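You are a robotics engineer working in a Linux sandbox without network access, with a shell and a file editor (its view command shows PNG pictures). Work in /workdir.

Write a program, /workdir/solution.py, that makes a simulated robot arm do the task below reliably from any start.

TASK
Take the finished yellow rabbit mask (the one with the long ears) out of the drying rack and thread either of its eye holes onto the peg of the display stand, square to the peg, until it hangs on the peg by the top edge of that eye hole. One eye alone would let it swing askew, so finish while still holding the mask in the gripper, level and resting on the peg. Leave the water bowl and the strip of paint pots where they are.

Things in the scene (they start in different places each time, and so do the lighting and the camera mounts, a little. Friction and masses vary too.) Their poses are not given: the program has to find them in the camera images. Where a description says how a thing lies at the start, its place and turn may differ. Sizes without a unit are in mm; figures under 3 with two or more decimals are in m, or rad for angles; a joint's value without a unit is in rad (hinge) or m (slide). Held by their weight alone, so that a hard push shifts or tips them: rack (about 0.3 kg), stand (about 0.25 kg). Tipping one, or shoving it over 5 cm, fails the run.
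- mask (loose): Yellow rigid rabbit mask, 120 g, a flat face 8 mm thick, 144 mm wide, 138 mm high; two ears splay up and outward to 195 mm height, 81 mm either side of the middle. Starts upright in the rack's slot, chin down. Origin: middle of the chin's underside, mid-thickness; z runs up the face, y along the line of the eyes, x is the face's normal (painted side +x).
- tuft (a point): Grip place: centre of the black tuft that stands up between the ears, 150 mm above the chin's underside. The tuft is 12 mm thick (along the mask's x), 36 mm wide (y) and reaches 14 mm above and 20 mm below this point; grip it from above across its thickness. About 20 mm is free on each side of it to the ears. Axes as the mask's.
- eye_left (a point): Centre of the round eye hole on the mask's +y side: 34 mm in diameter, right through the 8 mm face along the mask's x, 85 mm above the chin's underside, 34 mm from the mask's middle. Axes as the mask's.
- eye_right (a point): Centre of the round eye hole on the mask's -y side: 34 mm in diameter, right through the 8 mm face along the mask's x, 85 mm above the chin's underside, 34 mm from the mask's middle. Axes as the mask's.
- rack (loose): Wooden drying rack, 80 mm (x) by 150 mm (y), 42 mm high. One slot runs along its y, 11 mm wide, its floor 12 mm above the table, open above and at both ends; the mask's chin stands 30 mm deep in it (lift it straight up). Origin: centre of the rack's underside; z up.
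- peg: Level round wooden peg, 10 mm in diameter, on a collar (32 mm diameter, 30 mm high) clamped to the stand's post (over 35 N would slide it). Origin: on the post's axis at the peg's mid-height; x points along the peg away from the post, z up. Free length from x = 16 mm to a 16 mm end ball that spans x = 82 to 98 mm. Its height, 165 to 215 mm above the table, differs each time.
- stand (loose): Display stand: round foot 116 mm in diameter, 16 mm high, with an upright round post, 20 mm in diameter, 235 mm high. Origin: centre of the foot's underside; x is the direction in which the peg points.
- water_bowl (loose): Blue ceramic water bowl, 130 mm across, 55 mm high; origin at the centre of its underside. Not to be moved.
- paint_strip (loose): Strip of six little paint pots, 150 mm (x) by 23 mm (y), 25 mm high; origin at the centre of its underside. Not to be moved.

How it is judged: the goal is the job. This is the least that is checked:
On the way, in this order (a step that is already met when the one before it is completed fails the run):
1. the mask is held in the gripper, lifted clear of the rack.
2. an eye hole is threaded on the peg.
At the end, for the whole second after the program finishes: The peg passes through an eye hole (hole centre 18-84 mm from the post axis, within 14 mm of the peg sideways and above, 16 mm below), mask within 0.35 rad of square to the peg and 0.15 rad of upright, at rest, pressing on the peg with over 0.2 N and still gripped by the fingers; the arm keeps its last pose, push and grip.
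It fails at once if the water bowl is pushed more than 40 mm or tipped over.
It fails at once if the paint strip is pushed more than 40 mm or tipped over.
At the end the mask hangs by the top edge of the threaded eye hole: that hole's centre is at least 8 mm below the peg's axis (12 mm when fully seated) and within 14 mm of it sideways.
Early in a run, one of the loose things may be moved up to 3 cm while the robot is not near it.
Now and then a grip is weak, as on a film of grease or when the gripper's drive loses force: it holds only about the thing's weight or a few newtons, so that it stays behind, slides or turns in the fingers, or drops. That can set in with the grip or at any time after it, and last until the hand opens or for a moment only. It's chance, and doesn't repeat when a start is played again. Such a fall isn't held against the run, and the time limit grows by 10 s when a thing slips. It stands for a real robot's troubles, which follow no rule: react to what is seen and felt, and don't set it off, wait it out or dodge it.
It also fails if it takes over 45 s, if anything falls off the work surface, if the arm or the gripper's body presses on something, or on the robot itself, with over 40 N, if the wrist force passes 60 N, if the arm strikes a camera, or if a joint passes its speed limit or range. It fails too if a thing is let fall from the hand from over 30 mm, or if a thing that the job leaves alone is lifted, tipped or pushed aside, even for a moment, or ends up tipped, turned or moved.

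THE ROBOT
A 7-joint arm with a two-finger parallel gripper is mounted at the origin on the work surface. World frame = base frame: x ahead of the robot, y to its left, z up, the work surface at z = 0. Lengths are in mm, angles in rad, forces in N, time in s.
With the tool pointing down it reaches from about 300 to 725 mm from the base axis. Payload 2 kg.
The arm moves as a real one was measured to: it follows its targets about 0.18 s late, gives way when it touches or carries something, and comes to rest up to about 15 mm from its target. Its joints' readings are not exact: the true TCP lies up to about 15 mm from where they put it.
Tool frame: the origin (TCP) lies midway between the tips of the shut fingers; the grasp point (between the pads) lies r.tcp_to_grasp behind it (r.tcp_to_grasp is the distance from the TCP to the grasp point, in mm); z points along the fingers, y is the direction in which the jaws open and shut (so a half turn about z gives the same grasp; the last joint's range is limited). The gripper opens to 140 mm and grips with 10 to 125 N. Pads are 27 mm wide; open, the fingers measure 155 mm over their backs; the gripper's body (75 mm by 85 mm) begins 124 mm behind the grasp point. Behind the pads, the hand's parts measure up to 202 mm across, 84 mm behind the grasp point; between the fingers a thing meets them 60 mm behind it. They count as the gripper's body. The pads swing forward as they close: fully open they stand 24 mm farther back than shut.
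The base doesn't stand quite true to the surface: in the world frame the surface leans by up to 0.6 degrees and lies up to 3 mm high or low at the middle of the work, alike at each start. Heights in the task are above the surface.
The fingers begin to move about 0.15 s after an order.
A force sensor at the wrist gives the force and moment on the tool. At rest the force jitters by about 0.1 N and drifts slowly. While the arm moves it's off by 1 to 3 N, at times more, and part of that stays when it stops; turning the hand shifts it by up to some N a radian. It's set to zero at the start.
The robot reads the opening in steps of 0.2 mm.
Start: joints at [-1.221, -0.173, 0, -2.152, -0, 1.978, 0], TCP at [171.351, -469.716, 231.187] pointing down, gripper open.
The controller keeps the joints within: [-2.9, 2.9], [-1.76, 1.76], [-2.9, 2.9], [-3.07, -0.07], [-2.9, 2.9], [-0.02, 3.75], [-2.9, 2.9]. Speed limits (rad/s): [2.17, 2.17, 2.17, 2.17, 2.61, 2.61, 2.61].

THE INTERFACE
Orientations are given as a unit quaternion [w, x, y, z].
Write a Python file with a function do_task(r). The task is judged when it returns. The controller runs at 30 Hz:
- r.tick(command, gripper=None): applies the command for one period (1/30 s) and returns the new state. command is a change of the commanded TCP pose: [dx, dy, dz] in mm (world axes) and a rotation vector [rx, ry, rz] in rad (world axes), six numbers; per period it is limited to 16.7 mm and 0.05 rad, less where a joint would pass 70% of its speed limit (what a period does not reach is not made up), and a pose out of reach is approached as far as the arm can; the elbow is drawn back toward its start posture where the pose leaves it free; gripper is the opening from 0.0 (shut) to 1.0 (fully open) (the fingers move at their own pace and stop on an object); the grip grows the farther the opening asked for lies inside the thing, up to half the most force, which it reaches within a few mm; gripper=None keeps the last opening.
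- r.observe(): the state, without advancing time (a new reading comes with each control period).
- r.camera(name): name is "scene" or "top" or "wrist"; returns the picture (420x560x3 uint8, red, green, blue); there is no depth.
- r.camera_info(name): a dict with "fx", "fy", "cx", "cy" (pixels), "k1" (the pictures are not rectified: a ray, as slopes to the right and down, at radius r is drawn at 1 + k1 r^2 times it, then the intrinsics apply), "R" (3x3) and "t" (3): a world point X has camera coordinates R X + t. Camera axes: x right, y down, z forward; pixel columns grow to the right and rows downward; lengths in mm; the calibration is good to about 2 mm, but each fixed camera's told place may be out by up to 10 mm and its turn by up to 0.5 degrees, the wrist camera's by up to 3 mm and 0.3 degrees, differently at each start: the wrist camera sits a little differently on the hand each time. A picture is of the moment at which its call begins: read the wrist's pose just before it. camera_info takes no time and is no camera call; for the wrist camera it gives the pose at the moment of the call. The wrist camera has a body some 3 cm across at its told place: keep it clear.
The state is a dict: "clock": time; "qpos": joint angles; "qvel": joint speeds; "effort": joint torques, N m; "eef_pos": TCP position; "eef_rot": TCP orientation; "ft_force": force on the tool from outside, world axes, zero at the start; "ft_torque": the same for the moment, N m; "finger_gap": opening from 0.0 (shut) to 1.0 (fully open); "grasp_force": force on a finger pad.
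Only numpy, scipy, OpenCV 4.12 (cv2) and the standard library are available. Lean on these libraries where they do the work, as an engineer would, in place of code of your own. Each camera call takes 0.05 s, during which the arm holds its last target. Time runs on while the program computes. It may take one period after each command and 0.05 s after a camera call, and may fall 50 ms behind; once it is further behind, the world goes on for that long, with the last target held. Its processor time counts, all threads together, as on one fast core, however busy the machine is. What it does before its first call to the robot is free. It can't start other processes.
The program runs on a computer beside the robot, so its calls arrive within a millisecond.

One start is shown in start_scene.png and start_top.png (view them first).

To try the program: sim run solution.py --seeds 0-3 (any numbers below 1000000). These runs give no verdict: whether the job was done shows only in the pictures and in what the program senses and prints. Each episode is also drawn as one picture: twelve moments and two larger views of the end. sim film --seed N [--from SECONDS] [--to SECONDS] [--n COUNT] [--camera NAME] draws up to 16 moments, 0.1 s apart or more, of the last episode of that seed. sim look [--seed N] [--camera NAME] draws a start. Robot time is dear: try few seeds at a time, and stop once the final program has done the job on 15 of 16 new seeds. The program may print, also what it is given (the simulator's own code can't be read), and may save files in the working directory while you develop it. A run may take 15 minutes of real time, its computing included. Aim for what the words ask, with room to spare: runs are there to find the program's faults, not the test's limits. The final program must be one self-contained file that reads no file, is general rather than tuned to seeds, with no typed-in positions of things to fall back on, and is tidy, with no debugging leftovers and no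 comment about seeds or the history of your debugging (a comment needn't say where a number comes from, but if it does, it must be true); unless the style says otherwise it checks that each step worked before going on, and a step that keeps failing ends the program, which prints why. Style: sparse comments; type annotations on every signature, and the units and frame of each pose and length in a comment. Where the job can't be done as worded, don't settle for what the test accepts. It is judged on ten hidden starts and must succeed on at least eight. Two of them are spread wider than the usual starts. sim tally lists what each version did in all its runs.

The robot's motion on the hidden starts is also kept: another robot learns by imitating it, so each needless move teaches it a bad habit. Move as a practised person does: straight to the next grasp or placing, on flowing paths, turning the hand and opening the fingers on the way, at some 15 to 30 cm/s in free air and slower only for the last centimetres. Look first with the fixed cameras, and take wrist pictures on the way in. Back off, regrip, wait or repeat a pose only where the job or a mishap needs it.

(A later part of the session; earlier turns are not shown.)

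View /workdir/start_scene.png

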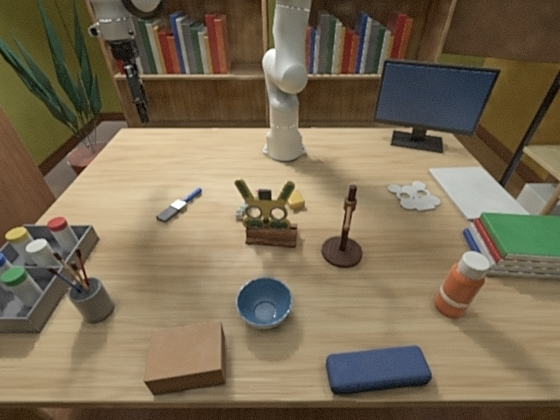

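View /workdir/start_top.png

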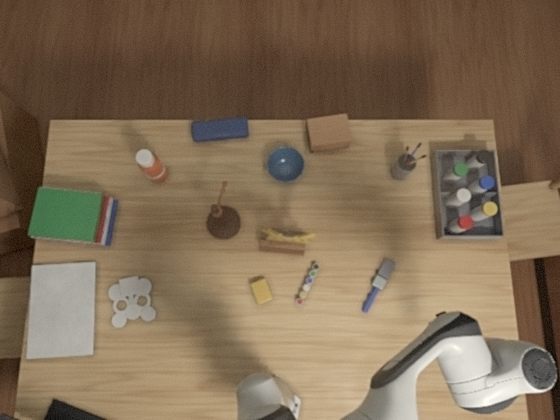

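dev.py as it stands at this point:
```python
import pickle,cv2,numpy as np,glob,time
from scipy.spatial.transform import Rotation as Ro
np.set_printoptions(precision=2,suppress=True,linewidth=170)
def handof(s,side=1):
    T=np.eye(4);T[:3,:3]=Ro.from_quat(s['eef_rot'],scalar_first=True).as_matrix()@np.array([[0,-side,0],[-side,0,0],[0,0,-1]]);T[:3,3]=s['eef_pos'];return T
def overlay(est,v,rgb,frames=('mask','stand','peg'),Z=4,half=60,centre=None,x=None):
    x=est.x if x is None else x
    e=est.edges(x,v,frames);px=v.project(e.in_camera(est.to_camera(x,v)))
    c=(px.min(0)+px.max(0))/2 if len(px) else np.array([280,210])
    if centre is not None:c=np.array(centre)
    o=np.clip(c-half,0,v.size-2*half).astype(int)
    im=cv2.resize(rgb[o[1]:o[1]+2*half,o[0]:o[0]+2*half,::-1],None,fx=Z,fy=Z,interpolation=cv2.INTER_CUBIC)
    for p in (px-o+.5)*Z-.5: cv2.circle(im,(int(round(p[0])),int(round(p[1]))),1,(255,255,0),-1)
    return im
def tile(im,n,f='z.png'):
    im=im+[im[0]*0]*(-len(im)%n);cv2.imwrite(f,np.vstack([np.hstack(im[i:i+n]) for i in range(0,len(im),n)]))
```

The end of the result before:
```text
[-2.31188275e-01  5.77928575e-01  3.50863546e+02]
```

```bash
cd /workdir; sed -i 's/WRIST_Z/351.0/' p2.py; cat p1.py p2.py > solution.py; rm p1.py p2.py
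cat > hook.py <<'E'

import pickle as _p, time as _t, os as _os
_L=dict(ticks=[],looks=[],tracks=[],marks=[])
_J=[]
def _wrap(cls,name,after):
    f=getattr(cls,name)
    def g(self,*a,**k):
        out=f(self,*a,**k);after(self,out,*a);return out
    setattr(cls,name,g)
_wrap(Job,'__init__',lambda s,o,*a:_J.append(s))
def _v(s,o,name,info,rgb,hand,gap): s.idx=len(_L['looks']);_L['looks'].append((name,info,rgb,hand,gap))
_wrap(View,'__init__',_v)
_wrap(Estimate,'track',lambda s,o,v,th,reach,*a:_L['tracks'].append(dict(t=_J[0].now(),idx=v.idx,thing=th,reach=reach,fit=o,x=s.x.copy(),cov=s.cov.copy(),held=s.held)))
_wrap(Arm,'step',lambda s,o,*a:_L['ticks'].append((s.state,s.path[-1],s.path[0],s.hand(),_J[0].est.x.copy(),_J[0].est.held,s.side)))
def _mark(n):
    f=getattr(Job,n)
    def g(self,*a,**k):
        _L['marks'].append((n,round(self.now(),2)))
        try: return f(self,*a,**k)
        except Exception as e:
            _L['marks'].append((repr(e),round(self.now(),2)));raise
    setattr(Job,n,g)
for _n in ('survey','approach','grasp','lift','thread','seat','recover','put_back','let_go','verify'):
    if hasattr(Job,_n): _mark(_n)
_do=do_task
def do_task(r):
    try: _do(r)
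    finally:
        j=_J[0];k=len(_os.listdir('logs'));np.set_printoptions(precision=2,suppress=True,linewidth=170)
        print('log',k,'side',j.arm.side,_L['marks'])
        print('eye',j.eye(),'inhand',j.est.x[MASK],'peg',j.est.x[PEG],'F',j.arm.force(),'gap %.1f'%j.arm.gap(),'roll %.3f'%vector(j.mask())[3])
        print('fits',' '.join('%s%s%d'%(_L['looks'][t['idx']][0][0],t['thing'][0],100*t['fit']) for t in _L['tracks']))
        _p.dump(_L,open('logs/%03d.pkl'%k,'wb'))
E
mkdir -p logs; cat > go.sh <<'E'
cat solution.py hook.py > trial.py; sim run trial.py --seeds $1
E
sh go.sh 3
```

```text
seed 3: ran (12.74 s, 0.49 s of it while the program computed)
  peaks (forces smoothed over 0.04 s; joint_speed as a share of its limit): {'wrist_N': 2.91, 'joint_speed': 0.4}
  printed:
    log 0 side 1 [('survey', 0.0), ('approach', 0.05), ('grasp', 2.16), ('lift', 4.16), ('thread', 4.61), ('seat', 8.09)]
    eye [ 50.42   1.49 -11.69] inhand [  -0.05   -2.93 -121.7    -0.02   -0.      0.  ] peg [544.95 209.23 194.43  -0.    -0.    -0.26] F [-0.09 -0.17  1.12] gap 10.6 roll 0.002
    fits tm73 sm65 ss67 ts93 ts85 ss74 wm71 wm84 wm63 wm66 wm68 ss76 wm68 sm64 wm68 sm70 wm69 sm72 wm70 sm69 wm90 sm73 wm76 ws81 sm73 wm82 ws67 sm71 wm82 ws77 sm70 wm82 ws78 sm76 wm76 ws70 sm72 wm64 ws87 sm73 wm69 ws88 sm72 wm67 ws89 sm74 wm65 ws88 sm74 wm69 ws86 sm72 wm72 ws64 sm69 wm77 ws52 sm60 wm78 ws60 sm54 wm71 ws64
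seed 3 drawn, picture: /workdir/pics/film_28_3.png
1 run
```

```bash
cd /workdir; cat > show.py <<'E'
from dev import *
import solution as S,sys
L=pickle.load(open('logs/%03d.pkl'%int(sys.argv[1]),'rb'))
t0,t1=float(sys.argv[2]),float(sys.argv[3]);st=int(sys.argv[4]) if len(sys.argv)>4 else 3
def eye(x,h,side):
    e=S.Estimate();e.x=x;return (np.linalg.inv(S.matrix(x[S.PEG]))@e.hand(h)@S.matrix(x[:6])@S.shift(y=side*34,z=85))[:3,3]
for s,p,pd,h,x,held,side in L['ticks'][::st]:
    if t0<=s['clock']<=t1: print('%.2f'%s['clock'],h[:3,3].round(1),'v%3d'%0,'err',(S.vector(h)-pd)*[1,1,1,57,57,57],'F',s['ft_force'],'g %.1f %.0f'%(s['finger_gap']*140,s['grasp_force']),eye(x,h,side).round(1) if held else '')
ims=[]
for t in L['tracks']:
    if t0<=t['t']<=t1:
        n,info,rgb,h,g=L['looks'][t['idx']];v=S.View(n,info,rgb,h,g);e=S.Estimate();e.x=t['x'];e.held=t['held']
        print('%.2f'%t['t'],n,t['thing'],'%.2f'%t['fit'],e.x[[0,1,2]],e.x[3:6]*57,e.x[[6,7,8,11]],e.x[12:15],e.x[15:18]*57,e.x[30:33])
        ims.append(overlay(e,v,rgb,S.FRAMES[t['thing']],*((2,100) if n=='wrist' else (4,50))))
        cv2.putText(ims[-1],'%.2f %s %.2f'%(t['t'],t['thing'],t['fit']),(5,20),0,.6,(255,255,255))
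if len(ims)>20: ims=[ims[int(i)] for i in np.linspace(0,len(ims)-1,20)]
tile(ims,5)
E
python3 show.py 0 0 13 4
```

View /workdir/pics/film_28_3.png

View /workdir/z.png

```text
0.62 [ 171.5 -470.2  232.1] v  0 err [ 0.  0. -0.  0. -0.  0.] F [-0.14  0.21 -0.08] g 140.0 0 
0.76 [ 171.5 -470.2  232.1] v  0 err [-0. -0. -0.  0.  0. -0.] F [ 0.08 -0.16 -0.29] g 137.6 0 
0.89 [ 172.7 -469.7  232.1] v  0 err [ 0.52 -0.15 -0.45 -0.    0.02  0.15] F [-0.94 -0.23 -0.99] g 105.2 0 
1.02 [ 180.8 -464.7  235.1] v  0 err [ 1.39 -1.69 -3.24  0.    0.16  0.28] F [-1.55 -0.88 -1.56] g 71.8 0 
1.16 [ 199.3 -449.3  247.6] v  0 err [ 1.73 -2.82 -5.19  0.1   0.48  0.55] F [-0.38 -0.61 -1.73] g 48.0 0 
1.29 [ 225.3 -426.9  267.7] v  0 err [ 5.15 -0.88 -2.37 -0.14  0.55  0.71] F [ 0.03 -0.6  -0.3 ] g 48.0 0 
1.43 [ 252.2 -401.3  285. ] v  0 err [ 9.01  3.86  3.3  -0.53  0.34  0.51] F [0.43 0.01 0.9 ] g 48.0 0 
1.56 [ 278.6 -375.8  293.9] v  0 err [10.38  6.59  8.96 -0.64  0.07  0.2 ] F [-0.47 -0.75 -0.11] g 48.0 0 
1.69 [ 305.2 -351.9  295.1] v  0 err [10.42  6.32 10.13 -0.46 -0.12 -0.08] F [1.18 0.3  0.86] g 48.0 0 
1.82 [ 330.1 -327.5  292.5] v  0 err [ 8.6   6.58  7.48 -0.14 -0.14 -0.33] F [ 0.09 -0.76 -0.01] g 48.0 0 
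1.96 [ 353.  -301.3  289.5] v  0 err [ 4.83  8.55  4.54  0.12  0.02 -0.51] F [ 0.85 -1.49 -0.66] g 48.0 0 
2.09 [ 375.4 -274.9  286.4] v  0 err [ 0.59 10.77  1.45  0.15  0.22 -0.6 ] F [-0.12 -0.82  0.19] g 48.0 0 
2.23 [ 398.8 -250.2  282. ] v  0 err [-2.69 11.24 -3.02 -0.18  0.23 -0.65] F [ 0.17 -0.58 -0.42] g 48.0 0 
2.41 [ 434.7 -218.4  279.2] v  0 err [ 0.1  12.95 -5.78 -0.31 -0.19 -0.79] F [0.95 0.08 1.06] g 48.0 0 
2.54 [ 456.6 -201.1  277.2] v  0 err [-1.04  9.38 -5.74  0.1  -0.56 -0.53] F [ 0.19 -0.2   0.57] g 48.0 0 
2.73 [ 478.2 -187.4  265.7] v  0 err [ 1.08  6.36 -0.54  1.05 -0.81 -0.6 ] F [ 0.58 -0.23  0.72] g 48.0 0 
2.91 [ 495.1 -183.5  242. ] v  0 err [ 6.18  3.46 -3.47  1.07 -0.52 -0.74] F [ 0.07 -0.46 -1.55] g 48.0 0 
3.04 [ 504.9 -180.6  224.2] v  0 err [ 6.89  2.05 -4.84  1.08 -0.09 -0.78] F [ 0.06 -1.11 -0.48] g 48.0 0 
3.23 [ 514.1 -178.4  202.1] v  0 err [10.08  1.44 -0.56  0.93  0.19 -0.46] F [ 0.86 -0.93  0.84] g 48.0 0 
3.41 [ 514.  -179.3  174.2] v  0 err [ 9.9   0.38 -4.41  0.58  0.21 -0.16] F [ 0.37 -0.7  -0.98] g 48.0 0 
3.54 [ 510.4 -179.7  157.4] v  0 err [ 6.45  0.02 -5.94  0.46  0.34 -0.06] F [-0.18  0.2  -0.7 ] g 48.0 0 
3.67 [ 507.2 -180.   146.2] v  0 err [ 3.35 -0.43 -4.31  0.25  0.27 -0.02] F [ 0.   -0.72 -0.74] g 48.0 0 
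3.86 [ 504.6 -179.3  137. ] v  0 err [ 0.81  0.02 -5.24  0.09  0.16  0.03] F [-0.39 -0.1  -0.93] g 48.0 0 
3.99 [ 504.4 -178.9  135.3] v  0 err [ 0.62  0.41 -5.19  0.08  0.11  0.05] F [ 0.44 -0.33 -0.88] g 45.6 0 
4.12 [ 504.6 -179.1  135.4] v  0 err [ 0.84  0.22 -4.99  0.05  0.06  0.05] F [ 0.05 -0.38  0.3 ] g 13.2 1 
4.31 [ 505.6 -179.8  136.7] v  0 err [ 1.77 -0.57 -3.66 -0.08 -0.15  0.03] F [ 0.35 -0.59 -1.62] g 10.6 62 [  43.3 -352.4  -96.2]
4.49 [ 506.  -180.5  138.5] v  0 err [ 2.11 -1.26 -3.18 -0.2  -0.3   0.  ] F [ 0.36 -0.36 -1.78] g 10.6 62 [  37.1 -349.   -94.5]
4.67 [ 503.6 -181.6  150. ] v  0 err [-0.95 -2.13 -8.41 -0.6  -0.34 -0.08] F [-0.21 -0.32 -2.96] g 10.6 62 [  35.1 -351.   -83.3]
4.86 [ 504.3 -182.7  178.4] v  0 err [-2.64 -2.12 -3.47 -1.08 -0.29 -0.11] F [-0.26 -0.8  -2.09] g 10.6 62 [  35.4 -352.9  -55.3]
5.04 [ 513.7 -172.   203.6] v  0 err [-5.2  -4.37  4.14 -1.29 -0.45  0.24] F [ 0.1  -2.09 -1.52] g 10.6 62 [  42.6 -340.2  -30.1]
5.22 [ 535.  -134.3  217.3] v  0 err [-6.21  0.01 11.36 -1.02 -0.67  0.31] F [-0.23 -2.76 -1.12] g 10.6 62 [  55.3 -299.4  -17. ]
5.41 [563.9 -83.3 222.3] v  0 err [-6.81  6.44  9.01 -0.02 -0.65  0.75] F [ 0.41 -0.26 -1.22] g 10.6 62 [  72.4 -242.2  -11.3]
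5.59 [593.3 -38.4 224.3] v  0 err [-1.97 14.15  4.87  0.81 -0.24  0.13] F [ 0.37 -0.77 -2.1 ] g 10.6 62 [  89.1 -191.6   -8.4]
5.78 [622.3   0.8 227.3] v  0 err [-2.5   8.73  0.46  0.85  0.16  0.09] F [ 0.52 -1.95 -2.33] g 10.6 62 [ 109.2 -146.4   -5.3]
5.96 [649.7  40.  231.9] v  0 err [ 3.13 13.9   0.26  0.67  0.38 -0.34] F [ 1.4  -0.49 -1.15] g 10.6 62 [ 126.4 -101.5   -1.2]
6.14 [664.6  70.1 231.6] v  0 err [ 6.24 12.03 -1.46  0.57  0.66 -0.65] F [ 0.62 -2.02 -1.84] g 10.6 62 [137.8 -66.5   0.6]
6.33 [672.1  95.2 231.2] v  0 err [ 8.37 12.75 -1.89  0.44  0.63 -0.95] F [ 0.29 -0.04 -1.67] g 10.6 62 [138.6 -39.9  -0.2]
6.51 [672.1 113.9 230.8] v  0 err [ 5.97  6.27 -1.11  0.19  0.83 -0.57] F [ 0.29 -0.57 -1.17] g 10.6 62 [134.7 -22.8   0.2]
6.64 [670.2 124.4 230.4] v  0 err [ 5.24  5.82 -1.04  0.03  1.   -0.38] F [ 0.26 -0.35 -1.45] g 10.6 62 [130.3 -13.4  -0.4]
6.83 [668.2 135.8 230.3] v  0 err [ 5.    5.78 -1.13 -0.21  0.9  -0.31] F [-0.01 -0.84 -2.31] g 10.6 62 [125.4  -2.7  -0.8]
7.01 [668.9 141.7 232.5] v  0 err [ 7.42  2.35  1.47 -0.25  0.48 -0.2 ] F [ 0.68 -0.71 -1.6 ] g 10.6 62 [124.6   2.6   1.8]
7.19 [667.  140.6 233. ] v  0 err [ 6.95 -0.04  2.04 -0.55 -0.11 -0.12] F [ 0.5  -0.94 -1.7 ] g 10.6 62 [123.3   0.8   1.9]
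7.38 [658.9 139.2 232.4] v  0 err [ 7.96 -3.96  1.48 -1.05 -0.51  0.12] F [ 0.19 -1.03 -1.33] g 10.6 62 [116.3  -3.    1.2]
7.51 [649.1 141.6 232. ] v  0 err [ 7.01 -4.08  1.15 -1.12 -0.55  0.26] F [ 1.3  -1.07 -2.13] g 10.6 62 [106.1  -3.3   0.8]
7.69 [631.8 147.8 232. ] v  0 err [ 0.94 -1.01  1.31 -0.84 -0.33  0.29] F [ 0.13 -1.   -1.76] g 10.6 62 [87.7 -1.6  0.8]
7.88 [616.5 151.9 231.3] v  0 err [-1.21 -0.7   1.37 -0.57 -0.16  0.19] F [ 0.55 -1.36 -0.68] g 10.6 62 [71.2 -1.8  0.6]
8.06 [602.3 155.2 227.2] v  0 err [-4.85 -0.2  -0.12 -0.32 -0.02  0.07] F [ 0.26 -0.98 -1.57] g 10.6 62 [56.5 -2.4 -3.6]
8.24 [593.5 156.7 223.5] v  0 err [-4.37 -1.43 -0.57 -0.28 -0.   -0.02] F [ 0.05 -0.81 -1.85] g 10.6 62 [47.  -3.  -7.1]
8.43 [591.2 156.8 221.3] v  0 err [-5.31 -2.08 -1.67 -0.16 -0.08 -0.16] F [ 0.42 -1.28 -1.33] g 10.6 62 [44.9 -4.  -9.4]
8.61 [591.9 156.4 219.8] v  0 err [-4.84 -2.43  0.35 -0.09 -0.16 -0.28] F [ 0.27 -0.93 -1.18] g 10.6 62 [ 45.7  -3.9 -10.8]
8.74 [592.6 156.4 219.9] v  0 err [-4.42 -2.4   1.51 -0.04 -0.22 -0.31] F [ 0.45 -0.48 -1.61] g 10.6 62 [ 46.5  -3.6 -10.7]
8.97 [593.  156.8 219.8] v  0 err [-4.18 -2.18  1.4  -0.02 -0.29 -0.33] F [ 0.23 -0.71 -1.08] g 10.6 62 [ 46.8  -3.2 -10.9]
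9.11 [593.1 157.  219.7] v  0 err [-4.08 -1.88  1.18 -0.01 -0.3  -0.31] F [ 0.03 -0.47 -0.39] g 10.6 62 [ 46.9  -2.8 -11. ]
9.29 [593.4 157.2 219.6] v  0 err [-3.87 -1.69  0.95  0.02 -0.3  -0.39] F [-0.35 -1.1   0.8 ] g 10.6 63 [ 47.1  -2.7 -11.2]
9.47 [593.5 157.2 219.5] v  0 err [-3.74 -1.58  0.79  0.02 -0.3  -0.44] F [-0.44 -1.33  1.55] g 10.6 63 [ 47.2  -2.6 -11.2]
9.66 [593.5 157.2 219.4] v  0 err [-3.72 -1.6   0.67  0.03 -0.28 -0.5 ] F [-0.31 -1.27  2.45] g 10.6 63 [ 47.3  -2.6 -11.4]
9.84 [593.7 157.3 219.4] v  0 err [-3.52 -1.53  0.72  0.02 -0.29 -0.53] F [-0.49 -1.43  2.35] g 10.6 63 [ 47.3  -2.6 -11.1]
10.03 [595.3 158.1 219.4] v  0 err [-1.95 -0.8   0.72  0.08 -0.32 -0.55] F [-0.34 -1.21  2.07] g 10.6 63 [ 48.7  -1.4 -11.2]
10.21 [597.8 159.3 219.4] v  0 err [ 0.41  0.32  0.81  0.17 -0.37 -0.56] F [-0.27 -1.4   1.93] g 10.6 63 [ 50.8   0.4 -11. ]
10.34 [599.3 159.9 219.4] v  0 err [ 1.8   0.89  0.86  0.22 -0.41 -0.56] F [-0.61 -1.53  1.57] g 10.6 63 [ 50.5   2.9 -10.5]
10.53 [600.8 160.1 219.4] v  0 err [ 3.11  1.36  0.94  0.27 -0.45 -0.61] F [-0.65 -0.94  1.69] g 10.6 63 [ 52.1   3.1 -11.1]
10.71 [601.  159.6 219.4] v  0 err [ 2.54  2.09  1.22  0.26 -0.33 -0.52] F [-0.36 -0.94  1.72] g 10.6 63 [ 49.8   4.7 -11.1]
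10.89 [600.3 159.2 219.4] v  0 err [ 1.56  1.8   0.96  0.2  -0.13 -0.29] F [-0.31 -0.54  1.27] g 10.6 63 [ 49.    3.7 -11.8]
11.07 [600.7 158.5 219.4] v  0 err [ 0.63  2.65  0.78  0.22 -0.03 -0.12] F [-0.08 -0.19  0.95] g 10.6 63 [ 48.4   4.4 -11.5]
11.26 [601.3 157.  219.4] v  0 err [ 0.67  1.75  0.39  0.18  0.   -0.03] F [ 0.11 -0.2   1.27] g 10.6 63 [ 49.4   2.7 -12.2]
11.44 [601.9 155.6 219.5] v  0 err [ 1.01  0.95  0.34  0.14 -0.03  0.01] F [-0.09 -0.11  0.99] g 10.6 63 [ 50.3   1.6 -12. ]
0.05 top mask 0.73 [ 502.42 -177.89   12.  ] [-0.04 -0.06 -2.03] [0. 0. 0. 0.] [0. 0. 0.] [0. 0. 0.] [0. 0. 0.]
0.05 scene mask 0.65 [ 502.44 -170.49   11.92] [-0.01  0.02 -4.51] [0. 0. 0. 0.] [0. 0. 0.] [0. 0. 0.] [0. 0. 0.]
0.05 scene stand 0.67 [ 502.58 -170.15   11.92] [-0.    0.02 -4.45] [531.05 215.42 190.     0.03] [0. 0. 0.] [0. 0. 0.] [0. 0. 0.]
0.05 top stand 0.93 [ 502.45 -172.1    11.93] [-0.    0.02 -4.43] [530.62 213.3  190.     0.02] [0. 0. 0.] [0. 0. 0.] [0. 0. 0.]
0.05 top stand 0.85 [ 501.88 -171.25   11.93] [ 0.    0.03 -4.42] [530.1  214.34 194.03  -0.24] [0. 0. 0.] [0. 0. 0.] [0. 0. 0.]
0.05 scene stand 0.75 [ 500.81 -171.3    11.95] [ 0.01 -0.01 -4.25] [528.94 215.24 193.14  -0.24] [0. 0. 0.] [0. 0. 0.] [0. 0. 0.]
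2.33 wrist mask 0.72 [ 504.68 -179.57   11.94] [-0.16 -0.8  -0.76] [528.89 214.38 193.35  -0.24] [-0.42  1.05 -1.61] [ 0.34  0.35 -0.03] [ 0.02  0.09 -0.08]
2.58 wrist mask 0.84 [ 504.69 -179.64   11.94] [-0.15 -0.75 -0.7 ] [528.89 214.38 193.34  -0.24] [-1.22  0.45 -1.23] [ 0.32  0.34 -0.04] [-0.01  0.04 -0.06]
2.83 wrist mask 0.63 [ 504.61 -179.58   11.94] [-0.16 -0.73 -0.73] [528.89 214.39 193.33  -0.24] [-1.03  0.49 -1.43] [ 0.34  0.32 -0.03] [-0.01  0.04 -0.07]
3.08 wrist mask 0.66 [ 504.51 -179.56   11.94] [-0.21 -0.71 -0.73] [528.89 214.37 193.34  -0.24] [-0.8   0.53 -1.16] [ 0.46  0.36 -0.05] [-0.    0.04 -0.06]
3.33 wrist mask 0.69 [ 504.61 -179.48   11.94] [-0.24 -0.76 -0.74] [528.9  214.36 193.35  -0.24] [-0.83  0.36 -1.26] [ 0.57  0.41 -0.05] [ 0.    0.04 -0.07]
3.77 scene stand 0.76 [ 504.5  -179.49   11.96] [-0.24 -0.77 -0.74] [548.44 207.13 193.54  -0.24] [-0.96  0.34 -1.24] [ 0.57  0.4  -0.05] [ 0.01  0.04 -0.07]
4.19 wrist mask 0.68 [  -0.03   -0.36 -122.78] [-0.41 -0.06  0.02] [548.48 207.12 193.53  -0.24] [-1.02  0.32 -1.3 ] [ 0.6   0.4  -0.06] [-0.51  0.04 -0.07]
4.34 scene mask 0.65 [  -0.05   -0.22 -122.81] [-0.43 -0.06  0.  ] [549.76 204.97 193.59  -0.24] [-4.77  3.49 -1.23] [ 0.58  0.4  -0.11] [-0.51  0.23 -0.02]
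4.53 wrist mask 0.68 [  -0.04   -0.42 -122.81] [-0.49 -0.09  0.01] [549.78 204.99 193.59  -0.24] [-4.76  3.55 -1.24] [ 0.6   0.4  -0.11] [-0.48  0.23 -0.02]
4.71 scene mask 0.70 [  -0.05   -0.42 -122.8 ] [-0.48 -0.08  0.  ] [549.54 205.1  193.79  -0.24] [-5.69  3.2  -1.21] [ 0.62  0.46 -0.15] [-0.49  0.21 -0.03]
4.89 wrist mask 0.70 [  -0.04   -0.5  -122.14] [-0.49 -0.12  0.01] [549.47 205.11 193.81  -0.24] [-5.64  3.24 -1.74] [ 0.62  0.45 -0.14] [-0.33  0.21 -0.03]
5.08 scene mask 0.72 [  -0.04   -0.57 -122.21] [-0.5  -0.11  0.  ] [549.05 205.28 194.07  -0.24] [-6.43  2.21 -2.18] [ 0.58  0.51 -0.2 ] [-0.35  0.2  -0.04]
5.26 wrist mask 0.71 [  -0.04   -0.8  -121.73] [-0.46 -0.1   0.02] [549.01 205.28 194.08  -0.24] [-6.41  2.24 -2.56] [ 0.59  0.5  -0.2 ] [-0.28  0.2  -0.04]
5.44 scene mask 0.70 [  -0.04   -0.94 -121.76] [-0.49 -0.1   0.01] [548.67 205.67 194.32  -0.24] [-9.35  2.54 -1.95] [ 0.54  0.56 -0.28] [-0.29  0.15 -0.05]
5.59 wrist mask 0.91 [  -0.04   -0.98 -121.53] [-0.55 -0.13  0.04] [548.63 205.66 194.33  -0.24] [-9.33  2.52 -2.15] [ 0.54  0.56 -0.28] [-0.2   0.15 -0.06]
5.78 scene mask 0.73 [  -0.04   -1.1  -121.56] [-0.59 -0.13  0.03] [548.54 205.93 194.44  -0.24] [-10.53   3.36  -2.39] [ 0.49  0.61 -0.31] [-0.2   0.11 -0.07]
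5.96 wrist mask 0.77 [  -0.04   -1.2  -121.48] [-0.59 -0.14  0.05] [548.53 205.92 194.44  -0.24] [-10.52   3.37  -2.47] [ 0.49  0.61 -0.31] [-0.16  0.11 -0.07]
6.04 wrist stand 0.81 [  -0.05   -1.41 -121.85] [-0.68 -0.15  0.02] [546.65 207.35 194.23  -0.26] [-9.7   3.55 -0.2 ] [ 0.85  1.23 -0.24] [-0.33  0.17 -0.03]
6.21 scene mask 0.73 [  -0.05   -1.46 -121.94] [-0.7  -0.15  0.01] [546.48 207.72 194.26  -0.26] [-9.75  4.43 -0.47] [ 0.84  1.23 -0.23] [-0.34  0.17 -0.03]
6.39 wrist mask 0.82 [  -0.05   -1.6  -121.83] [-0.7  -0.16  0.04] [546.46 207.75 194.27  -0.26] [-9.72  4.46 -0.5 ] [ 0.84  1.23 -0.22] [-0.3   0.17 -0.03]
6.47 wrist stand 0.68 [  -0.05   -1.7  -121.94] [-0.74 -0.16  0.02] [545.93 208.36 194.15  -0.26] [-9.76  4.27  0.3 ] [ 1.02  1.39 -0.15] [-0.35  0.19 -0.03]
6.64 scene mask 0.71 [  -0.05   -1.85 -122.  ] [-0.8  -0.17  0.02] [545.84 208.66 194.15  -0.26] [-9.73  4.95  0.17] [ 1.    1.4  -0.14] [-0.36  0.18 -0.02]
6.83 wrist mask 0.83 [  -0.05   -1.97 -121.83] [-0.82 -0.17  0.04] [545.82 208.68 194.16  -0.26] [-9.67  4.96  0.13] [ 1.    1.4  -0.13] [-0.32  0.18 -0.02]
6.91 wrist stand 0.78 [  -0.05   -1.95 -121.89] [-0.81 -0.17  0.03] [545.92 208.84 194.12  -0.26] [-9.96  4.77  0.56] [ 1.    1.49 -0.11] [-0.33  0.19 -0.02]
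7.08 scene mask 0.71 [  -0.05   -2.1  -121.97] [-0.86 -0.18  0.04] [545.72 208.99 194.14  -0.26] [-10.27   4.75   0.39] [ 1.    1.49 -0.14] [-0.33  0.19 -0.02]
7.26 wrist mask 0.83 [  -0.05   -2.13 -121.79] [-0.88 -0.18  0.05] [545.73 209.01 194.14  -0.26] [-10.21   4.74   0.36] [ 1.    1.49 -0.14] [-0.3   0.19 -0.02]
7.34 wrist stand 0.78 [  -0.05   -2.13 -121.8 ] [-0.88 -0.18  0.05] [545.6  209.   194.14  -0.26] [-10.09   4.7    0.45] [ 1.    1.55 -0.12] [-0.3   0.19 -0.03]
7.51 scene mask 0.76 [  -0.05   -2.2  -121.83] [-0.91 -0.18  0.05] [545.49 209.11 194.14  -0.26] [-10.19   4.8    0.3 ] [ 0.99  1.55 -0.12] [-0.3   0.19 -0.03]
7.69 wrist mask 0.76 [  -0.05   -2.18 -121.85] [-1.   -0.18  0.06] [545.5  209.12 194.14  -0.26] [-10.18   4.79   0.31] [ 1.    1.55 -0.11] [-0.28  0.19 -0.03]
7.78 wrist stand 0.70 [  -0.05   -2.13 -121.88] [-0.99 -0.18  0.06] [545.57 209.2  194.14  -0.26] [-10.95   4.53   0.72] [ 0.98  1.61 -0.12] [-0.28  0.21 -0.02]
7.94 scene mask 0.73 [  -0.05   -2.17 -121.89] [-1.   -0.18  0.06] [545.44 209.3  194.14  -0.26] [-11.3    4.3    0.52] [ 0.98  1.61 -0.13] [-0.28  0.2  -0.01]
8.09 wrist mask 0.65 [  -0.05   -2.14 -121.96] [-1.06 -0.18  0.06] [545.45 209.29 194.14  -0.26] [-11.3    4.29   0.54] [ 0.98  1.61 -0.13] [-0.28  0.21 -0.01]
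8.18 wrist stand 0.88 [  -0.05   -2.12 -122.03] [-1.05 -0.18  0.06] [545.47 209.23 194.24  -0.26] [-11.76   4.47   0.98] [ 0.9  1.6 -0. ] [-0.28  0.2  -0.01]
8.34 scene mask 0.73 [  -0.05   -2.24 -122.02] [-1.08 -0.18  0.05] [545.38 209.25 194.25  -0.26] [-12.     4.09   0.86] [0.9  1.6  0.01] [-0.28  0.21  0.  ]
8.49 wrist mask 0.69 [  -0.05   -2.36 -121.97] [-1.1  -0.18  0.05] [545.4  209.24 194.25  -0.26] [-11.96   4.09   0.85] [0.9  1.6  0.02] [-0.27  0.21 -0.  ]
8.57 wrist stand 0.89 [  -0.05   -2.39 -121.97] [-1.1  -0.18  0.05] [545.41 209.15 194.33  -0.26] [-12.     4.34   0.8 ] [0.86 1.57 0.13] [-0.28  0.2  -0.  ]
8.74 scene mask 0.72 [  -0.05   -2.48 -122.01] [-1.13 -0.18  0.05] [545.28 209.18 194.33  -0.26] [-12.14   4.32   0.68] [0.86 1.57 0.14] [-0.28  0.2  -0.  ]
8.89 wrist mask 0.67 [  -0.05   -2.55 -121.94] [-1.18 -0.19  0.04] [545.31 209.18 194.33  -0.26] [-12.1    4.31   0.67] [0.86 1.57 0.15] [-0.26  0.2  -0.  ]
8.97 wrist stand 0.89 [  -0.05   -2.56 -121.94] [-1.18 -0.19  0.04] [545.32 209.15 194.35  -0.26] [-12.1    4.42   0.63] [0.84 1.56 0.19] [-0.26  0.2  -0.01]
9.14 scene mask 0.75 [  -0.05   -2.65 -121.96] [-1.2  -0.19  0.04] [545.23 209.17 194.35  -0.26] [-12.19   4.39   0.56] [0.84 1.56 0.21] [-0.27  0.19 -0.  ]
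9.29 wrist mask 0.66 [  -0.05   -2.74 -121.8 ] [-1.22 -0.19  0.04] [545.25 209.17 194.35  -0.26] [-12.15   4.39   0.53] [0.85 1.56 0.21] [-0.25  0.2  -0.  ]
9.38 wrist stand 0.89 [  -0.05   -2.74 -121.8 ] [-1.22 -0.19  0.04] [545.26 209.15 194.37  -0.26] [-12.15   4.45   0.52] [0.83 1.56 0.24] [-0.25  0.19 -0.01]
9.54 scene mask 0.74 [  -0.05   -2.84 -121.82] [-1.24 -0.19  0.04] [545.18 209.18 194.37  -0.26] [-12.25   4.44   0.47] [0.83 1.56 0.24] [-0.25  0.19 -0.01]
9.69 wrist mask 0.69 [  -0.05   -2.9  -121.61] [-1.26 -0.19  0.04] [545.2  209.18 194.37  -0.26] [-12.22   4.43   0.44] [0.83 1.56 0.24] [-0.24  0.19 -0.01]
9.78 wrist stand 0.87 [  -0.05   -2.89 -121.64] [-1.25 -0.19  0.04] [545.21 209.18 194.4   -0.26] [-12.41   4.4    0.57] [0.82 1.55 0.26] [-0.24  0.18 -0.01]
9.94 scene mask 0.72 [  -0.05   -2.92 -121.68] [-1.25 -0.19  0.04] [545.1  209.22 194.4   -0.26] [-12.53   4.43   0.51] [0.82 1.55 0.26] [-0.24  0.18 -0.01]
10.12 wrist mask 0.73 [  -0.05   -2.93 -121.52] [-1.25 -0.18  0.04] [545.12 209.23 194.4   -0.26] [-12.51   4.43   0.49] [0.82 1.55 0.26] [-0.24  0.18 -0.01]
10.21 wrist stand 0.65 [  -0.05   -2.97 -121.66] [-1.26 -0.18  0.04] [545.18 209.29 194.42  -0.26] [-13.6    6.34   1.08] [0.83 1.56 0.23] [-0.24  0.18 -0.03]
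10.38 scene mask 0.70 [  -0.05   -3.07 -121.82] [-1.26 -0.19  0.04] [545.1  209.24 194.42  -0.26] [-13.65   5.95   0.61] [0.84 1.56 0.25] [-0.24  0.16 -0.02]
10.53 wrist mask 0.78 [  -0.05   -2.96 -121.58] [-1.24 -0.18  0.04] [545.11 209.25 194.42  -0.26] [-13.64   5.95   0.57] [0.84 1.56 0.25] [-0.24  0.16 -0.02]
10.61 wrist stand 0.53 [  -0.05   -3.08 -121.74] [-1.27 -0.18  0.04] [545.18 209.31 194.42  -0.27] [-15.52   8.53   0.57] [0.88 1.57 0.21] [-0.24  0.13 -0.04]
10.78 scene mask 0.61 [  -0.05   -3.15 -121.91] [-1.25 -0.18  0.04] [545.11 209.28 194.42  -0.26] [-15.6    8.26   0.04] [0.89 1.57 0.22] [-0.24  0.11 -0.03]
10.93 wrist mask 0.78 [  -0.05   -3.05 -121.65] [-1.25 -0.18  0.03] [545.12 209.28 194.42  -0.26] [-15.59   8.26  -0.02] [0.89 1.57 0.22] [-0.24  0.11 -0.03]
11.01 wrist stand 0.61 [  -0.05   -3.   -121.75] [-1.25 -0.18  0.04] [545.09 209.25 194.43  -0.26] [-16.21   9.63   0.18] [0.86 1.53 0.23] [-0.25  0.16 -0.04]
11.18 scene mask 0.55 [  -0.05   -3.06 -121.92] [-1.23 -0.18  0.03] [544.97 209.24 194.43  -0.26] [-16.4    9.31  -0.32] [0.87 1.52 0.24] [-0.25  0.15 -0.04]
11.36 wrist mask 0.71 [  -0.05   -2.95 -121.67] [-1.25 -0.18  0.03] [544.97 209.25 194.43  -0.26] [-16.4    9.3   -0.38] [0.87 1.52 0.24] [-0.24  0.15 -0.04]
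11.44 wrist stand 0.65 [  -0.05   -2.93 -121.7 ] [-1.25 -0.18  0.03] [544.95 209.23 194.43  -0.26] [-16.33   9.14  -0.07] [0.85 1.53 0.24] [-0.24  0.15 -0.04]
```

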